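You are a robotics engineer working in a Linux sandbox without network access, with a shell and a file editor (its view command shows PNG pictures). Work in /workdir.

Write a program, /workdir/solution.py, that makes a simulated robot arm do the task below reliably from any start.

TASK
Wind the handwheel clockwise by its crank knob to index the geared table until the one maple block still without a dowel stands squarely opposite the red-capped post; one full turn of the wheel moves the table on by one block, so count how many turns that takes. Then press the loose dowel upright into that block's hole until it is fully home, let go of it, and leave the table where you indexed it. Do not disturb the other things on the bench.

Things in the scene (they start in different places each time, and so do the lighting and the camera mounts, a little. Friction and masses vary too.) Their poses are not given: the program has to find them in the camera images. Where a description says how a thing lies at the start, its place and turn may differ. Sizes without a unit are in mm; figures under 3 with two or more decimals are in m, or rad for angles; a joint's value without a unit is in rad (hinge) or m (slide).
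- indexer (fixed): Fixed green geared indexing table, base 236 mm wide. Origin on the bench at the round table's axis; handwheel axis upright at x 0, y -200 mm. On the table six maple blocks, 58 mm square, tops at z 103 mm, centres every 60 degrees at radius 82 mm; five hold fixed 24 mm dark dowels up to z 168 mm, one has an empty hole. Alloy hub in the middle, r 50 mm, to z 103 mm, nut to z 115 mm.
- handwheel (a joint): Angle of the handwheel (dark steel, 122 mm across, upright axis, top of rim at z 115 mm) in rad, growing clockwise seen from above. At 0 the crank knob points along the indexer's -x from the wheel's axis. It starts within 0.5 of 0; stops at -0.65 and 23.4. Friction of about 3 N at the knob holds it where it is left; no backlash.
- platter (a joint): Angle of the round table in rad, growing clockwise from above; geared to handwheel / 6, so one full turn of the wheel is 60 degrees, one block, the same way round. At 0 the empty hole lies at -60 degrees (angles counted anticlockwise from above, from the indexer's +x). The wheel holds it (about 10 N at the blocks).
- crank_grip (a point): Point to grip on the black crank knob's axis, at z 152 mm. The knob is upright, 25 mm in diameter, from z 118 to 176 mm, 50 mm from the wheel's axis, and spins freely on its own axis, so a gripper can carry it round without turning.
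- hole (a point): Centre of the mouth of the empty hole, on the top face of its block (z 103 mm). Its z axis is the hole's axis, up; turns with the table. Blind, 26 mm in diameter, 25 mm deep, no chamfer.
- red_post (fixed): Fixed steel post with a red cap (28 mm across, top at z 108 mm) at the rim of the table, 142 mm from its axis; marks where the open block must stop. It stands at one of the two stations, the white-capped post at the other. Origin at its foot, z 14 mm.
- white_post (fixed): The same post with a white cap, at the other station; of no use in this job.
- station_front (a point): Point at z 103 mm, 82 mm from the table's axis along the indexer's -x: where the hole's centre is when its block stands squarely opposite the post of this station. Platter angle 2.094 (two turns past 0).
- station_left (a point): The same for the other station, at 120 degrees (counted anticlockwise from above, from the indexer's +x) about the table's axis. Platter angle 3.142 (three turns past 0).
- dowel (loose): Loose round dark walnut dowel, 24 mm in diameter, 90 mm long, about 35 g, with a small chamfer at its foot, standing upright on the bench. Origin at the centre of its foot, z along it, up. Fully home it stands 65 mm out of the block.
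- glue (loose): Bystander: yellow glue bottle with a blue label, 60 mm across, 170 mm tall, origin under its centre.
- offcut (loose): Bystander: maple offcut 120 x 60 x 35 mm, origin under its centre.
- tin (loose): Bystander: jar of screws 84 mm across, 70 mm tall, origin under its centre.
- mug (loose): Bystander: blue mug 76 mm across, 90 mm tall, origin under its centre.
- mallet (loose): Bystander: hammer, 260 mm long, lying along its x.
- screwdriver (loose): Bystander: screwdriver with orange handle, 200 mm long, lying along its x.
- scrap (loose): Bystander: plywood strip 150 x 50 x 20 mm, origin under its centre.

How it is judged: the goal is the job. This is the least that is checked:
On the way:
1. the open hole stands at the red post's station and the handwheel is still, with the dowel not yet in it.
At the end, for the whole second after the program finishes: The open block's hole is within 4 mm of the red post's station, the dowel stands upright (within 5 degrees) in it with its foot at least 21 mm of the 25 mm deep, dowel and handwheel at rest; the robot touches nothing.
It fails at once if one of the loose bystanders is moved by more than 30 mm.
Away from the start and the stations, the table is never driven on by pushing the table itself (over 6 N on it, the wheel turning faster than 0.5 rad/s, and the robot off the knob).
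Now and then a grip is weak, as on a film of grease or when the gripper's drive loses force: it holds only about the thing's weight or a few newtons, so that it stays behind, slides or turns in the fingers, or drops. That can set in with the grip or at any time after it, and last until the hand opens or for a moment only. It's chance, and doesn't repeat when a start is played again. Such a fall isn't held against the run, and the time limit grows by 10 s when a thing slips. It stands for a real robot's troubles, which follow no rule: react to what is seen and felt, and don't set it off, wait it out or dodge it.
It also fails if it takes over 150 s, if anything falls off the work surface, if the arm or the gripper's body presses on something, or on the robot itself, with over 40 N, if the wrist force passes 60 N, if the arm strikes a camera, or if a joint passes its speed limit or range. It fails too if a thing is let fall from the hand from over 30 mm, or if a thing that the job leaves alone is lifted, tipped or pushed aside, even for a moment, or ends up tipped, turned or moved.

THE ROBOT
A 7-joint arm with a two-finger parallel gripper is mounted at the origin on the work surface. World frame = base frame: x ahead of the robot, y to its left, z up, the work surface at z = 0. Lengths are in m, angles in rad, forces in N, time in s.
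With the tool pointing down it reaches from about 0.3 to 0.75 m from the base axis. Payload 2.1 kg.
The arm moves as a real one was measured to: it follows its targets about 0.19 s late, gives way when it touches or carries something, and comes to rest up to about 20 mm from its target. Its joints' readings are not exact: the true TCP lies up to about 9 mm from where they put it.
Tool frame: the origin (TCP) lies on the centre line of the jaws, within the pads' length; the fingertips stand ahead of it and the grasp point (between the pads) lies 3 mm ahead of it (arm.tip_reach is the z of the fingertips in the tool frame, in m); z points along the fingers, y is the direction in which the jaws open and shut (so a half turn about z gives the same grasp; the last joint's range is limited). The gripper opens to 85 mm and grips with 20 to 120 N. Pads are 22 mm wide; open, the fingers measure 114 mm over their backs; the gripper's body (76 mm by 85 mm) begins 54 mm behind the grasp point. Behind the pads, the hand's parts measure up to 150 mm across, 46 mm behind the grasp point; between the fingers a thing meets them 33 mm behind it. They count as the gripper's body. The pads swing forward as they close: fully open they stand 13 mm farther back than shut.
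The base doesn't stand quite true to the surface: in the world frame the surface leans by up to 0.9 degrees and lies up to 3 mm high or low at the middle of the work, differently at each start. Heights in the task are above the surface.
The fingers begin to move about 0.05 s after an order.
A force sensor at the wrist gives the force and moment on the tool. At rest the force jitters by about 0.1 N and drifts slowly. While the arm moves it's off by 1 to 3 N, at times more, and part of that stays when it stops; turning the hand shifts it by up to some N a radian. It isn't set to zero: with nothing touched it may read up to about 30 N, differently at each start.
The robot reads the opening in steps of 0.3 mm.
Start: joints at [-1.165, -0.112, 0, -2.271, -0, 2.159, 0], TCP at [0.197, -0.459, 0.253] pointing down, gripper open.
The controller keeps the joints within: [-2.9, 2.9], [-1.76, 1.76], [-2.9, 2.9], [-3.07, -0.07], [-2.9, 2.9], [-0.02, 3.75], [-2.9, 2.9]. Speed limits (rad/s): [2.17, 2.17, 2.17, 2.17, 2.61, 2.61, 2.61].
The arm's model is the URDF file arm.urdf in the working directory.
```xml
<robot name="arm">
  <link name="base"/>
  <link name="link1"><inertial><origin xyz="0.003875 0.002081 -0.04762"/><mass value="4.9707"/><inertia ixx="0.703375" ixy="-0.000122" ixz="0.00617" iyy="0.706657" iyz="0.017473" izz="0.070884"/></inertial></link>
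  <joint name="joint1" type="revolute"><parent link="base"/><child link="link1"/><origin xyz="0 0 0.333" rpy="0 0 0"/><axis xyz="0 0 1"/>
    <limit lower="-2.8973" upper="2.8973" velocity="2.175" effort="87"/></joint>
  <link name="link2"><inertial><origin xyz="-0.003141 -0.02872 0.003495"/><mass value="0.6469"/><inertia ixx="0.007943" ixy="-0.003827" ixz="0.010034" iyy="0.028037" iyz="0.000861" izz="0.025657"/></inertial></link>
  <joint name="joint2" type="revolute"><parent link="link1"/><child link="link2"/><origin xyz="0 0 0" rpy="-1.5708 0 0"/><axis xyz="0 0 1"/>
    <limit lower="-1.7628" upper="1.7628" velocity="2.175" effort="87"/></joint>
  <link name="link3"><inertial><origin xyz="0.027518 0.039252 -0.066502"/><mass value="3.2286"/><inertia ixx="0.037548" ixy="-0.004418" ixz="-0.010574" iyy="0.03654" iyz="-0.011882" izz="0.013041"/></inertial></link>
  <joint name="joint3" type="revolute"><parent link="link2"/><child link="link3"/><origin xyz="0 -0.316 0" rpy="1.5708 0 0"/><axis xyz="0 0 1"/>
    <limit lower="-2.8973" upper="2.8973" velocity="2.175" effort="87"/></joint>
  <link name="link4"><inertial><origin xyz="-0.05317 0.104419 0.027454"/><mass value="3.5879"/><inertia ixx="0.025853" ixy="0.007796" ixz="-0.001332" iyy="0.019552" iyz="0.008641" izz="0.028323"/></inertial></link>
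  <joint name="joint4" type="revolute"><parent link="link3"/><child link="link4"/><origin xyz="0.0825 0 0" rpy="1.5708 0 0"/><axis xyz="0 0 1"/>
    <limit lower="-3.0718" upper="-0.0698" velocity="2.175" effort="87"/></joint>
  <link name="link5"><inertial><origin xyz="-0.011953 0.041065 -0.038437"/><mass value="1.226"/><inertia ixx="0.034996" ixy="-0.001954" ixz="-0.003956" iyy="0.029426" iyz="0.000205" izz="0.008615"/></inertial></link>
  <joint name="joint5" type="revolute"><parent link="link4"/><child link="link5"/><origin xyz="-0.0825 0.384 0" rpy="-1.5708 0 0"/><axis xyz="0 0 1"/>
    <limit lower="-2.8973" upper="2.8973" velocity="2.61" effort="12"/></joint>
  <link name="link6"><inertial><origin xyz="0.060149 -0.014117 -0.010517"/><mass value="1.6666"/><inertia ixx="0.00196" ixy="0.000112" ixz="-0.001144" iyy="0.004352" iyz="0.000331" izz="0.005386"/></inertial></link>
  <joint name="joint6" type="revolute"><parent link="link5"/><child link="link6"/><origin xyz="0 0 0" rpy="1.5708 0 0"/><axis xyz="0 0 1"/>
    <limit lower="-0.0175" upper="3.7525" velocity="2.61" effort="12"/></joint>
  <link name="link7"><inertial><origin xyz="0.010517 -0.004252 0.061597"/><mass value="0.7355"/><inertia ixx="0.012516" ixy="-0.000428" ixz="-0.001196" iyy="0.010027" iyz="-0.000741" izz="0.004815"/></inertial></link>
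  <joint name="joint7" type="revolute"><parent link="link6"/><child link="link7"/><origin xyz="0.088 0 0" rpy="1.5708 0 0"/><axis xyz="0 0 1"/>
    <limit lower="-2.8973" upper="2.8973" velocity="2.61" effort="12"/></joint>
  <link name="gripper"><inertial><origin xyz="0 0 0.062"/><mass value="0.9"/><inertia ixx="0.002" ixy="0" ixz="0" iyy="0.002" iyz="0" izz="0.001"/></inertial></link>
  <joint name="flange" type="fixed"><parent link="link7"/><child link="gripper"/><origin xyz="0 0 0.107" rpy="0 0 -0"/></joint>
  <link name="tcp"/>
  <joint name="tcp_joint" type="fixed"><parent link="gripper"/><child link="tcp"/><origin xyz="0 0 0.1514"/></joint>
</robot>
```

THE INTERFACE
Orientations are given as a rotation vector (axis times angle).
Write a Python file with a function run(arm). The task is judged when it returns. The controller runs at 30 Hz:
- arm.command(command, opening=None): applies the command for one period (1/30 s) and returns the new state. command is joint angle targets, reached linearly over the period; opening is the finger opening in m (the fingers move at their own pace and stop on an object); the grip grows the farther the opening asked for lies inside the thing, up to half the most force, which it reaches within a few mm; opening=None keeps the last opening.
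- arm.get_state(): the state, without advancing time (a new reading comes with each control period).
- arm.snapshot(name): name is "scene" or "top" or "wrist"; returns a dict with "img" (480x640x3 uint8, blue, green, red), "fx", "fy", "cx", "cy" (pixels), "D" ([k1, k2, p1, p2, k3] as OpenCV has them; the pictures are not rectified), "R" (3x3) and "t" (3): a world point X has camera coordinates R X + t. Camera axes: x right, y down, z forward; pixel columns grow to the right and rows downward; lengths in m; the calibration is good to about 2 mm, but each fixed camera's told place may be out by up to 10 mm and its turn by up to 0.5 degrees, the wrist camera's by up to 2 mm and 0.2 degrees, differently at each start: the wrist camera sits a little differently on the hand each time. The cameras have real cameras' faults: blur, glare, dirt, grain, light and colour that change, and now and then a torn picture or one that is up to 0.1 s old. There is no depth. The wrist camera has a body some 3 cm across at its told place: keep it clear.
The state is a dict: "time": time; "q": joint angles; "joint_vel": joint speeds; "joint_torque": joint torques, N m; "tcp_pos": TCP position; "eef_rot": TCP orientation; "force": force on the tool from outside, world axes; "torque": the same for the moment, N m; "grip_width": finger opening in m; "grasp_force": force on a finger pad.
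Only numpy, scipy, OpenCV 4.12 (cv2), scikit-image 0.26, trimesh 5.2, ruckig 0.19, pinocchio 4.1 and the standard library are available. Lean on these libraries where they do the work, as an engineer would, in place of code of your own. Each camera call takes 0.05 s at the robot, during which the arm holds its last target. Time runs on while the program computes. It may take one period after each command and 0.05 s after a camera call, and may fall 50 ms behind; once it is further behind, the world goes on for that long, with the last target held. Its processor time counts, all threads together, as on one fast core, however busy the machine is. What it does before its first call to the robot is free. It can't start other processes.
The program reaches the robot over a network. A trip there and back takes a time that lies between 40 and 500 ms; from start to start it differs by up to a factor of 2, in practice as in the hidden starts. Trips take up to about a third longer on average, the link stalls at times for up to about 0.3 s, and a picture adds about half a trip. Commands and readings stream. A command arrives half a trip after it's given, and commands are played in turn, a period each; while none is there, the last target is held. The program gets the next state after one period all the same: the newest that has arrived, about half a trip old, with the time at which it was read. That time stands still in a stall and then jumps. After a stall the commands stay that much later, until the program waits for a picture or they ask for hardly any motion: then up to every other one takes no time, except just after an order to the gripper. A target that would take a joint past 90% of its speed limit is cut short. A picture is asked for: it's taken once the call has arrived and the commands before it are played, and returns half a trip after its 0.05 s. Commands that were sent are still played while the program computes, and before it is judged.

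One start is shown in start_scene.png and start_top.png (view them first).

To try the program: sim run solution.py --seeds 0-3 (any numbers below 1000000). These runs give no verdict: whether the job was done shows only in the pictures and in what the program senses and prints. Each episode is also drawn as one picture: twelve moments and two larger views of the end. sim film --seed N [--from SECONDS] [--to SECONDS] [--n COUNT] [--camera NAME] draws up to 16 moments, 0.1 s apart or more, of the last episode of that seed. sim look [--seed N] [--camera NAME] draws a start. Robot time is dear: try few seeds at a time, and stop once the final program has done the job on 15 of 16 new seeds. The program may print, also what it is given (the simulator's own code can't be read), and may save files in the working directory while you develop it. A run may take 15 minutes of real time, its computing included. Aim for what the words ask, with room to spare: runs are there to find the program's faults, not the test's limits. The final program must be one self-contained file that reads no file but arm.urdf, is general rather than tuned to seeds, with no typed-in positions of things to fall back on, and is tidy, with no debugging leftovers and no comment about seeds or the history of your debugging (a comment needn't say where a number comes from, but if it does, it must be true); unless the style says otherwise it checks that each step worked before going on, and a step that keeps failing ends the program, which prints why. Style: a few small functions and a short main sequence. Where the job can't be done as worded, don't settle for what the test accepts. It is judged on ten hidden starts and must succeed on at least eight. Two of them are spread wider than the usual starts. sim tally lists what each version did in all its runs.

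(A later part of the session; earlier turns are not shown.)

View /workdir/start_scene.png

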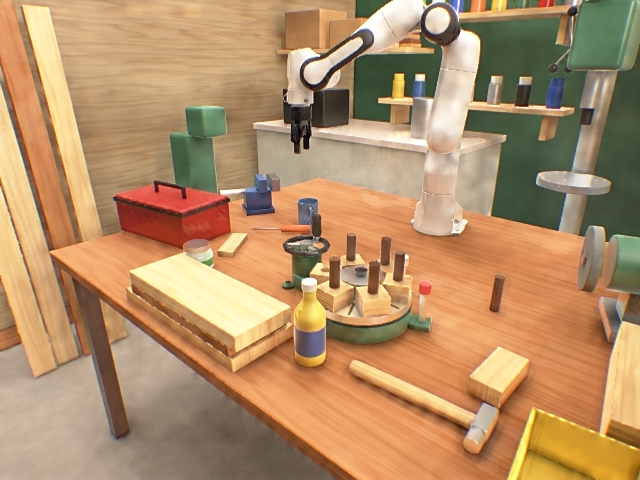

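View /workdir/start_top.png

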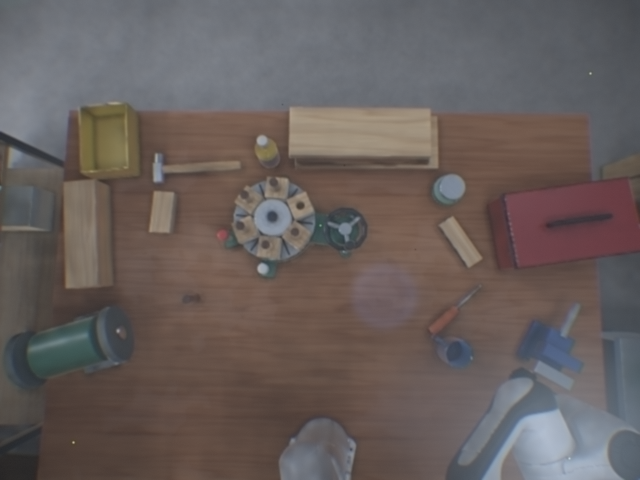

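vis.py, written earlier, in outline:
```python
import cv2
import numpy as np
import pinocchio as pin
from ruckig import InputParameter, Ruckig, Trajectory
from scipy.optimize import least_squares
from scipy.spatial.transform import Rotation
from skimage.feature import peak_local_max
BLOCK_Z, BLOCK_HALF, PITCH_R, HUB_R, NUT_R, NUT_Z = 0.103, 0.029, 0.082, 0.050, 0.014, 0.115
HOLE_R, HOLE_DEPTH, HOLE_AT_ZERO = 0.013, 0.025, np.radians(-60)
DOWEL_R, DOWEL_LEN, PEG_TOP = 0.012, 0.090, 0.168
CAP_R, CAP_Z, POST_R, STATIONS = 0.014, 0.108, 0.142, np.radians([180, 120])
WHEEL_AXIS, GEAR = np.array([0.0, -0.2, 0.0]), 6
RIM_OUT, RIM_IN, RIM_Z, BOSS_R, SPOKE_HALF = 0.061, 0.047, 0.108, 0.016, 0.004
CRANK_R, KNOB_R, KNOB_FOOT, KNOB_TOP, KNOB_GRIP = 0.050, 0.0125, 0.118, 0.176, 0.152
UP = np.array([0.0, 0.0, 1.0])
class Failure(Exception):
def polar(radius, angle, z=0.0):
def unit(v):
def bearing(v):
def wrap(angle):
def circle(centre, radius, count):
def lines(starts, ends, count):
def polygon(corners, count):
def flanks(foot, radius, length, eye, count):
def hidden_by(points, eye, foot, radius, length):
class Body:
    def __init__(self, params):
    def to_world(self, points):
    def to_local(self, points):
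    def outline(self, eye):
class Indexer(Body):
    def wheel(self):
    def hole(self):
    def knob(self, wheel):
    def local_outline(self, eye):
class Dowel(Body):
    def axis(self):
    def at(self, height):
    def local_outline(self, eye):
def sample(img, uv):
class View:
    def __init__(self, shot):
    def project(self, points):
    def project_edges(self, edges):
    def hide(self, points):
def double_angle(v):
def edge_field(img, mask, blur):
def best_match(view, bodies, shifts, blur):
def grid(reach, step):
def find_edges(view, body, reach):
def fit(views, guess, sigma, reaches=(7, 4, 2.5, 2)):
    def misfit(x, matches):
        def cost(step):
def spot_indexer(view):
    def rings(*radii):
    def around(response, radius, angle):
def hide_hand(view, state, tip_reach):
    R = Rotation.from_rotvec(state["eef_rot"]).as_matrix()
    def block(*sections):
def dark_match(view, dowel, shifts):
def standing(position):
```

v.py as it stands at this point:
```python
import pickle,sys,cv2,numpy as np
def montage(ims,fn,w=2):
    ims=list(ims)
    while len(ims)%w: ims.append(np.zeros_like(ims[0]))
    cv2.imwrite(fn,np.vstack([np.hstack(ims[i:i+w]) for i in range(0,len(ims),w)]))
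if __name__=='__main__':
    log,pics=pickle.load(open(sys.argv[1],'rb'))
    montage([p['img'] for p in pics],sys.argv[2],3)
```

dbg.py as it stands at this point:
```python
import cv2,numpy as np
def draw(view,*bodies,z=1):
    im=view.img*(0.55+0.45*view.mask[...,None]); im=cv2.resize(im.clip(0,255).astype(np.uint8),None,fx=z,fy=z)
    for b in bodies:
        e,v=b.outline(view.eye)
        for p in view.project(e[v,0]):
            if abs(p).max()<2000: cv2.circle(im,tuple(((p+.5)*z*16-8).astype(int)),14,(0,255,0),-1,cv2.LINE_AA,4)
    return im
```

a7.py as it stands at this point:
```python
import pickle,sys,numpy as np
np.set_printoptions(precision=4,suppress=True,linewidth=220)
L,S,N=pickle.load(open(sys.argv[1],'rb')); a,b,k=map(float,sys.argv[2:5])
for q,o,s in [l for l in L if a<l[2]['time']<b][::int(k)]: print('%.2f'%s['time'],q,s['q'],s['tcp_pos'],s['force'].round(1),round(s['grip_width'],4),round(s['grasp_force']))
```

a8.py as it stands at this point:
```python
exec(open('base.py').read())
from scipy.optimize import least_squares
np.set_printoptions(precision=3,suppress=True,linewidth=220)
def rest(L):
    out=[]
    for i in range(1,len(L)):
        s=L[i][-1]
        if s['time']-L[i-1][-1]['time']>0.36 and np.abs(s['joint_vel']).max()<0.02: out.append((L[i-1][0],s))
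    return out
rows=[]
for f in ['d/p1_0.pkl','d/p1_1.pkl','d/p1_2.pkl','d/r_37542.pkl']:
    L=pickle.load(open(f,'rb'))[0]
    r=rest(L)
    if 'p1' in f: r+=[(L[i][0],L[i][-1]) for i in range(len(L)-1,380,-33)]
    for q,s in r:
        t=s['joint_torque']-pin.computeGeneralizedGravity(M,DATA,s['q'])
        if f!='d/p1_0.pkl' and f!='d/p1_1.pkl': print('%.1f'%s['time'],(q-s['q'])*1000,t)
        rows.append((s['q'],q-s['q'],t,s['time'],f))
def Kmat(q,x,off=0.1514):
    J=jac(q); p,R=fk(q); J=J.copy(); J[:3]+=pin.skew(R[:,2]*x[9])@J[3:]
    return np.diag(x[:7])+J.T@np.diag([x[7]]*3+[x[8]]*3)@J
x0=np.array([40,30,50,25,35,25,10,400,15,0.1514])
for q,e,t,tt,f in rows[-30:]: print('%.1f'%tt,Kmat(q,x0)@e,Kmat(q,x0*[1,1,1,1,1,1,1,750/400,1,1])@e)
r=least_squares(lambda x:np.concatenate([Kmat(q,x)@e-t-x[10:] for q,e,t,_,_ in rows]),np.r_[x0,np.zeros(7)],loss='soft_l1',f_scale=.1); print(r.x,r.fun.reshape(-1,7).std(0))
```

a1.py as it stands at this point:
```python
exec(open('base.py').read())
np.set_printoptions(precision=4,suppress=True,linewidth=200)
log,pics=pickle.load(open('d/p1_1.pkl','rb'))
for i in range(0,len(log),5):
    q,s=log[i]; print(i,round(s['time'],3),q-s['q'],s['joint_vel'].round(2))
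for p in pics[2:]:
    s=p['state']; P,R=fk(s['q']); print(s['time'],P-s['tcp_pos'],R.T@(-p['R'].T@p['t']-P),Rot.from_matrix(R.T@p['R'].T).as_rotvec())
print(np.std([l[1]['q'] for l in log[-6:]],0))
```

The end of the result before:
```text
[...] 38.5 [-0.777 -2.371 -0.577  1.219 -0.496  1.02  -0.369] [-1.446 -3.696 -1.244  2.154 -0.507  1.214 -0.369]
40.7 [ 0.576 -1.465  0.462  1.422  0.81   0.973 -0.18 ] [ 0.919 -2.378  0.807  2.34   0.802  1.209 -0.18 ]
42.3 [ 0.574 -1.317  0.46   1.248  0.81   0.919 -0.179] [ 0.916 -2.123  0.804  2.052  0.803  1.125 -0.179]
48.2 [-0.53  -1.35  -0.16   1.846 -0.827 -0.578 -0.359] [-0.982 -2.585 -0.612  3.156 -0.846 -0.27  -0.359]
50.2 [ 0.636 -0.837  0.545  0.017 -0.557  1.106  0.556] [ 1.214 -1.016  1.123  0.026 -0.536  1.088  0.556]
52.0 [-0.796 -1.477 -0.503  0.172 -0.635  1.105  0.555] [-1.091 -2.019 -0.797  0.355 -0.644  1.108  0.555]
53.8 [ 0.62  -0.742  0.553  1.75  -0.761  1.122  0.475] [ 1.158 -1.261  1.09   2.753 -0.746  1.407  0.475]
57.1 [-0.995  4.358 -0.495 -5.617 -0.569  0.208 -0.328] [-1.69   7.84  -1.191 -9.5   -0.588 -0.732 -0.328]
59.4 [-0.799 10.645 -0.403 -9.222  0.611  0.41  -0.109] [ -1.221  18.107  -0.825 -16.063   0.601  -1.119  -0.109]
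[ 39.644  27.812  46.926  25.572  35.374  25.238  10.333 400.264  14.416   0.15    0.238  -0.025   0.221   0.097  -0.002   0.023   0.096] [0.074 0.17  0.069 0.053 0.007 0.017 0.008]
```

```bash
cd /workdir; cat > a9.py <<'E'
exec(open('base.py').read())
from scipy.optimize import least_squares
from scipy.signal import savgol_filter
np.set_printoptions(precision=3,suppress=True,linewidth=220)
for fs in [['d/p1_0.pkl'],['d/p1_1.pkl'],['d/r_37542.pkl']]:
  rows=[]
  for f in fs:
    L=pickle.load(open(f,'rb'))[0]; S=[l[-1] for l in L]
    for i in range(3,len(S)-3):
        s=S[i]; dt=S[i+3]['time']-S[i-3]['time']
        if not .1<dt<.35 or ('r_' in f and (13<s['time']<29.5 or s['time']>54)): continue
        a=(S[i+3]['joint_vel']-S[i-3]['joint_vel'])/dt
        if np.abs(a).max()>.5: continue
        t=s['joint_torque']-pin.rnea(M,DATA,s['q'],s['joint_vel'],a)
        rows.append((t,s['joint_vel'],jac(s['q'])[2],s['q']))
  T,V,Jz,Q=map(np.array,zip(*rows)); print(fs)
  for j in range(7):
    o=[]
    for lo,hi in [(-.6,-.2),(-.2,-.06),(-.06,-.02),(-.02,-.008),(.008,.02),(.02,.06),(.06,.2),(.2,.6)]:
        m=(V[:,j]>lo)&(V[:,j]<hi)
        o.append('%5.2f±%.2f(%3d)'%(np.median(T[m,j]),T[m,j].std(),m.sum()) if m.sum()>3 else ' '*15)
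    print(j+1,*o)
E
python a9.py
```

```text
['d/p1_0.pkl']
1                                                                  0.43±0.25(  4)  0.34±0.25(  7)                  0.21±0.34( 20)
2 -1.97±0.22(  9)                                                 -0.67±0.17( 62) -0.28±0.23( 13) -0.59±0.13( 15)                
3                                                                                                                                
4 -0.29±0.02( 10)                                                  1.55±0.04( 32)  1.54±0.05( 33)  1.51±0.01( 11)                
5                                                                                                                                
6 -0.83±0.03(  6)                 -0.85±0.02(  4) -0.85±0.02( 13)                                                  0.83±0.02( 10)
7                 -0.41±0.05(  7) -0.45±0.01(  5)                  0.45±0.01(  5)  0.44±0.02(  4)                  0.44±0.01( 17)
['d/p1_1.pkl']
1                                                                  0.71±0.42(  5)  0.74±0.32(  8)                  0.56±0.46( 15)
2 -1.84±0.24(  8)                                                 -0.18±0.09( 69) -0.03±0.13( 25) -0.17±0.21( 11)                
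3                                                                  1.11±0.14(  5)                                                
4 -0.23±0.13(  7) -0.26±0.15( 12) -0.31±0.04(  5)                  1.64±0.04( 47)  1.61±0.03( 31)  1.60±0.04(  7)                
5                                                                                                                                
6 -0.83±0.01(  7)                                 -0.82±0.01( 15)                  0.84±0.01(  4)                  0.86±0.03( 14)
7 -0.41±0.01(  8)                 -0.45±0.01(  5) -0.45±0.00(  4)                  0.45±0.02(  6)                  0.46±0.01( 13)
['d/r_37542.pkl']
1                 -1.05±0.10( 97) -1.18±0.25(  4)                  0.43±0.10( 16)  0.44±0.06( 21)  0.50±0.10( 35)  0.44±0.30( 34)
2 -2.56±0.35(  6) -2.60±0.19( 60) -2.71±0.53(  7) -2.70±0.47( 10) -0.52±0.25( 22) -0.60±0.23( 43) -0.55±0.20( 17) -0.18±0.30( 28)
3                                                 -1.26±0.26(  4)  0.61±0.47(  7)                                                
4 -0.37±0.05( 29) -0.25±0.15( 97) -0.21±0.14( 21) -0.16±0.22( 14)                  1.72±0.38( 10)  1.67±0.20( 11)  1.60±0.11( 46)
5                                 -0.68±0.01(  7) -0.71±0.02(  5)                                                                
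6 -0.76±0.09( 29) -0.86±0.08( 12) -0.86±0.08( 20) -0.55±0.69(  7)  0.95±0.10( 20)  0.92±0.11( 63)  1.00±0.11( 60)  1.00±0.12( 26)
7                                                                  0.46±0.01( 17)  0.46±0.01( 17)  0.46±0.01( 21)
```

```bash
cd /workdir; cat > a10.py <<'E'
import pickle,sys; from vis import *; from v import montage; from dbg import draw
import vis
np.set_printoptions(precision=4,suppress=True,linewidth=220)
L,S,N=pickle.load(open('d/r_37542.pkl','rb')); ims=[]
for R_ in (.012,.0118):
  vis.DOWEL_R=R_
  for k in (10,11,12,13,16):
    s=S[k]['state']; v=View(S[k]); R=Rotation.from_rotvec(s['eef_rot']).as_matrix()
    g=Dowel([*(s['tcp_pos']+R@[0.001,0.002,0.069]),bearing(R[:,0]),0,0]) if k>12 else Dowel([0.4706,0.2952,0.0082,bearing(R[:,0]),0,0])
    d,q=fit([v],g,(.003,.003,.003,1e-6,.02,.02)); print(k,d.origin,(d.origin-s['tcp_pos'])@R,d.axis@R,q)
    if R_==.012 and k>10: ims.append(draw(v,d,z=3)[580:1440,380:1000])
montage(ims,'m0.png',4)
E
python a10.py
```

View /workdir/m0.png

```text
10 [0.4705 0.2953 0.0084] [-0.0025 -0.0104  0.1223] [-0.0007  0.032  -0.9995] 0.8725490196078431
11 [0.4701 0.2956 0.009 ] [0.0009 0.0025 0.0675] [-0.006   0.0021 -1.    ] 0.8252427184466019
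12 [0.4707 0.2954 0.0077] [0.0015 0.0027 0.0693] [ 0.0045 -0.0042 -1.    ] 0.7281553398058253
13 [0.5088 0.0696 0.1274] [0.0017 0.0023 0.0711] [ 0.0113  0.0053 -0.9999] 0.6310679611650486
16 [0.5168 0.0822 0.1177] [0.0014 0.0022 0.0711] [ 0.0163  0.0077 -0.9998] 0.6893203883495146
10 [0.4702 0.2961 0.0109] [-0.0033 -0.0105  0.1198] [-0.0046  0.0303 -0.9995] 0.8627450980392157
11 [0.4699 0.2964 0.0107] [0.0001 0.0023 0.0658] [-0.0122 -0.0005 -0.9999] 0.8252427184466019
12 [0.4705 0.2962 0.0094] [0.0007 0.0025 0.0676] [-0.0006 -0.0065 -1.    ] 0.7184466019417476
13 [0.5084 0.0688 0.1292] [0.0008 0.0021 0.0692] [ 0.006  0.003 -1.   ] 0.6699029126213593
16 [0.5164 0.0814 0.1196] [0.0006 0.002  0.0691] [ 0.0075  0.0041 -1.    ] 0.7281553398058253
```

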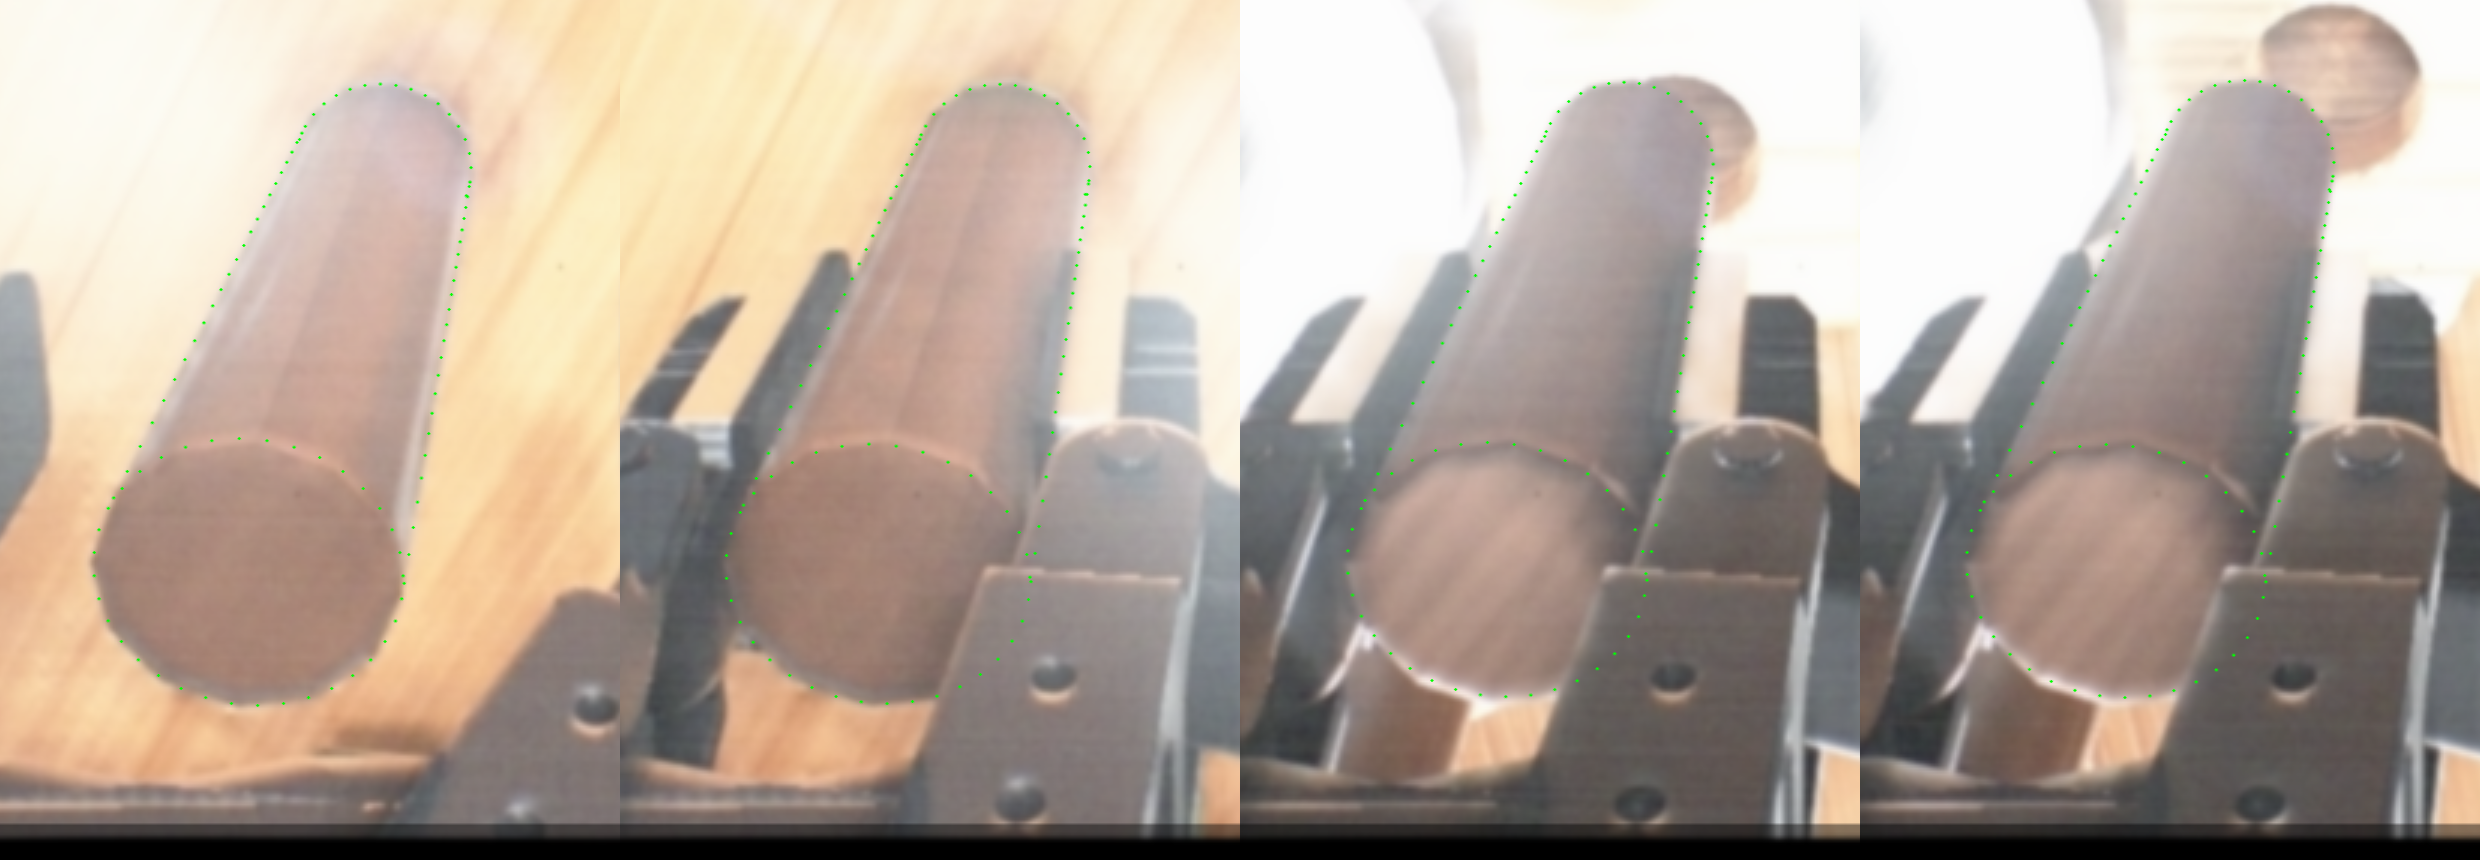

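```bash
cd /workdir; cat > a11.py <<'E'
import pickle,sys; from vis import *; from v import montage; from dbg import draw
import vis
np.set_printoptions(precision=4,suppress=True,linewidth=220)
L,S,N=pickle.load(open('d/r_37542.pkl','rb')); ims=[]
class D2(Dowel):
    def local_outline(self, eye):
        r,l=self.params[6:8]
        edges = np.concatenate([circle(0 * UP, r, 36), circle(l * UP, r, 36), flanks(0 * UP, r, l, eye, 24)])
        return edges, ~hidden_by(edges[:, 0], eye, 0 * UP, r - 0.0003, l)
for ks in [(9,10),(10,11),(9,11),(9,10,11)]:
    d,q=fit([View(S[k]) for k in ks],D2([0.4706,0.2952,0.0082,0,0,0,.012,.09]),(.01,.01,.01,1e-6,.02,.02,.001,.01)); print(ks,d.params,q)
g=Indexer([ 0.5862,0.0662,0.0077,-0.1341,0.012,-0.0033,12.54])
for k in (13,16,17,18,19):
    v=View(S[k]); s=S[k]['state']; hide_hand(v,s,.022); R=Rotation.from_rotvec(s['eef_rot']).as_matrix()
    h=Dowel([*(s['tcp_pos']+R@[0.001,0.002,0.071]),bearing(R[:,0]),0,0])
    if k<19: h,_=fit([View(S[k])],h,(.003,.003,.003,1e-6,.02,.02)); v.hide(h.outline(v.eye)[0][:,0])
    g2,q=fit([v],g,(0.003, 0.003, 0.003, 0.01, 0.01, 0.01, 0.05)); print(k,g2.params,g2.hole(),h.origin,s['tcp_pos'],q)
    if k>16: ims.append(draw(v,g2,h,z=2))
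montage(ims,'m0.png',2)
E
python a11.py; python a7.py d/r_37542.pkl 53.7 57.5 4 | cut -c1-6,120-
```

View /workdir/m0.png

```text
(9, 10) [ 0.4708  0.2946  0.0065 -0.      0.0016 -0.0082  0.0122  0.0898] 0.7317073170731707
(10, 11) [ 0.4702  0.2963  0.0113  0.      0.0095 -0.0095  0.012   0.0871] 0.8495145631067961
(9, 11) [ 0.47    0.297   0.0135  0.      0.0214 -0.0071  0.0121  0.0848] 0.6504854368932039
(9, 10, 11) [ 0.4704  0.296   0.0102 -0.      0.0067 -0.0102  0.012   0.0882] 0.6537216828478964
13 [ 0.5867  0.0666  0.0074 -0.1322  0.0153 -0.0064 12.5464] [0.5046 0.0757 0.1099] [0.5088 0.0697 0.1271] [0.5061 0.0681 0.1984] 0.6666666666666666
16 [ 0.5868  0.067   0.0073 -0.1359  0.0188 -0.0091 12.5364] [0.5043 0.0759 0.1095] [0.5168 0.0822 0.1177] [0.5126 0.0807 0.1886] 0.5193798449612403
17 [ 0.5863  0.0672  0.0068 -0.132   0.0174 -0.0053 12.5385] [0.5042 0.0759 0.1094] [0.4977 0.0753 0.1065] [0.4953 0.0746 0.1772] 0.6236559139784946
18 [ 0.586   0.0672  0.0068 -0.1327  0.0171 -0.004  12.536 ] [0.5041 0.0759 0.1094] [0.4976 0.0754 0.1061] [0.4947 0.0744 0.1769] 0.6263736263736264
19 [ 0.5872  0.0657  0.0071 -0.1346  0.0104 -0.0058 12.5493] [0.5052 0.0755 0.1096] [0.4968 0.0744 0.1814] [0.4939 0.0735 0.2524] 0.5915492957746479
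53.84 8] [0.5126 0.0807 0.1886] [  4.    7.8 -16. ] 0.0226 59
53.96 7] [0.5126 0.0807 0.1886] [  3.9   7.8 -16. ] 0.0226 59
54.12 7] [0.5126 0.0807 0.1886] [  4.    7.8 -16. ] 0.0226 59
54.26 8] [0.5126 0.0807 0.1886] [  4.    7.7 -15.9] 0.0226 59
54.33 8] [0.5126 0.0807 0.1886] [  4.3   7.8 -15.7] 0.0226 59
54.44 9] [0.5085 0.0797 0.1859] [  4.2   8.3 -16.6] 0.0226 59
54.58 4] [0.5028 0.0784 0.1819] [  4.1   7.5 -16. ] 0.0226 59
54.68 7] [0.5002 0.0779 0.1802] [  3.9   8.  -16. ] 0.0226 59
54.90 4] [0.4961 0.0758 0.1776] [  3.9   7.6 -15.2] 0.0226 59
55.03 3] [0.4958 0.075  0.1776] [  3.9   8.2 -15.2] 0.0226 59
55.19 5] [0.4956 0.0748 0.1776] [  4.1   8.  -15.4] 0.0226 59
55.31 5] [0.4956 0.0748 0.1776] [  4.3   7.9 -15.2] 0.0226 59
55.42 5] [0.4956 0.0748 0.1775] [  3.9   7.9 -13.6] 0.0226 59
55.59 5] [0.4956 0.0748 0.1773] [ 3.2  7.7 -9.8] 0.0226 59
55.72 6] [0.4961 0.0748 0.1772] [ 3.2  7.6 -7.3] 0.0226 60
55.83 6] [0.4965 0.0748 0.1772] [ 2.9  8.  -5.5] 0.0226 60
55.94 6] [0.4964 0.0747 0.1771] [ 2.8  7.9 -3.9] 0.0226 60
56.12 6] [0.4959 0.0746 0.1771] [ 3.   7.9 -1.8] 0.0226 60
56.20 6] [0.4957 0.0746 0.1771] [ 3.   7.9 -1.8] 0.0226 60
56.33 6] [0.4954 0.0746 0.1771] [ 3.2  8.  -1.4] 0.0226 60
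57.08 5] [0.4953 0.0745 0.1771] [ 3.2  8.  -1.3] 0.0226 60
57.27 6] [0.4953 0.0745 0.1771] [ 3.2  8.  -1.3] 0.0226 60
57.41 6] [0.4953 0.0746 0.1772] [ 3.2  8.1 -1.2] 0.0226 60
```

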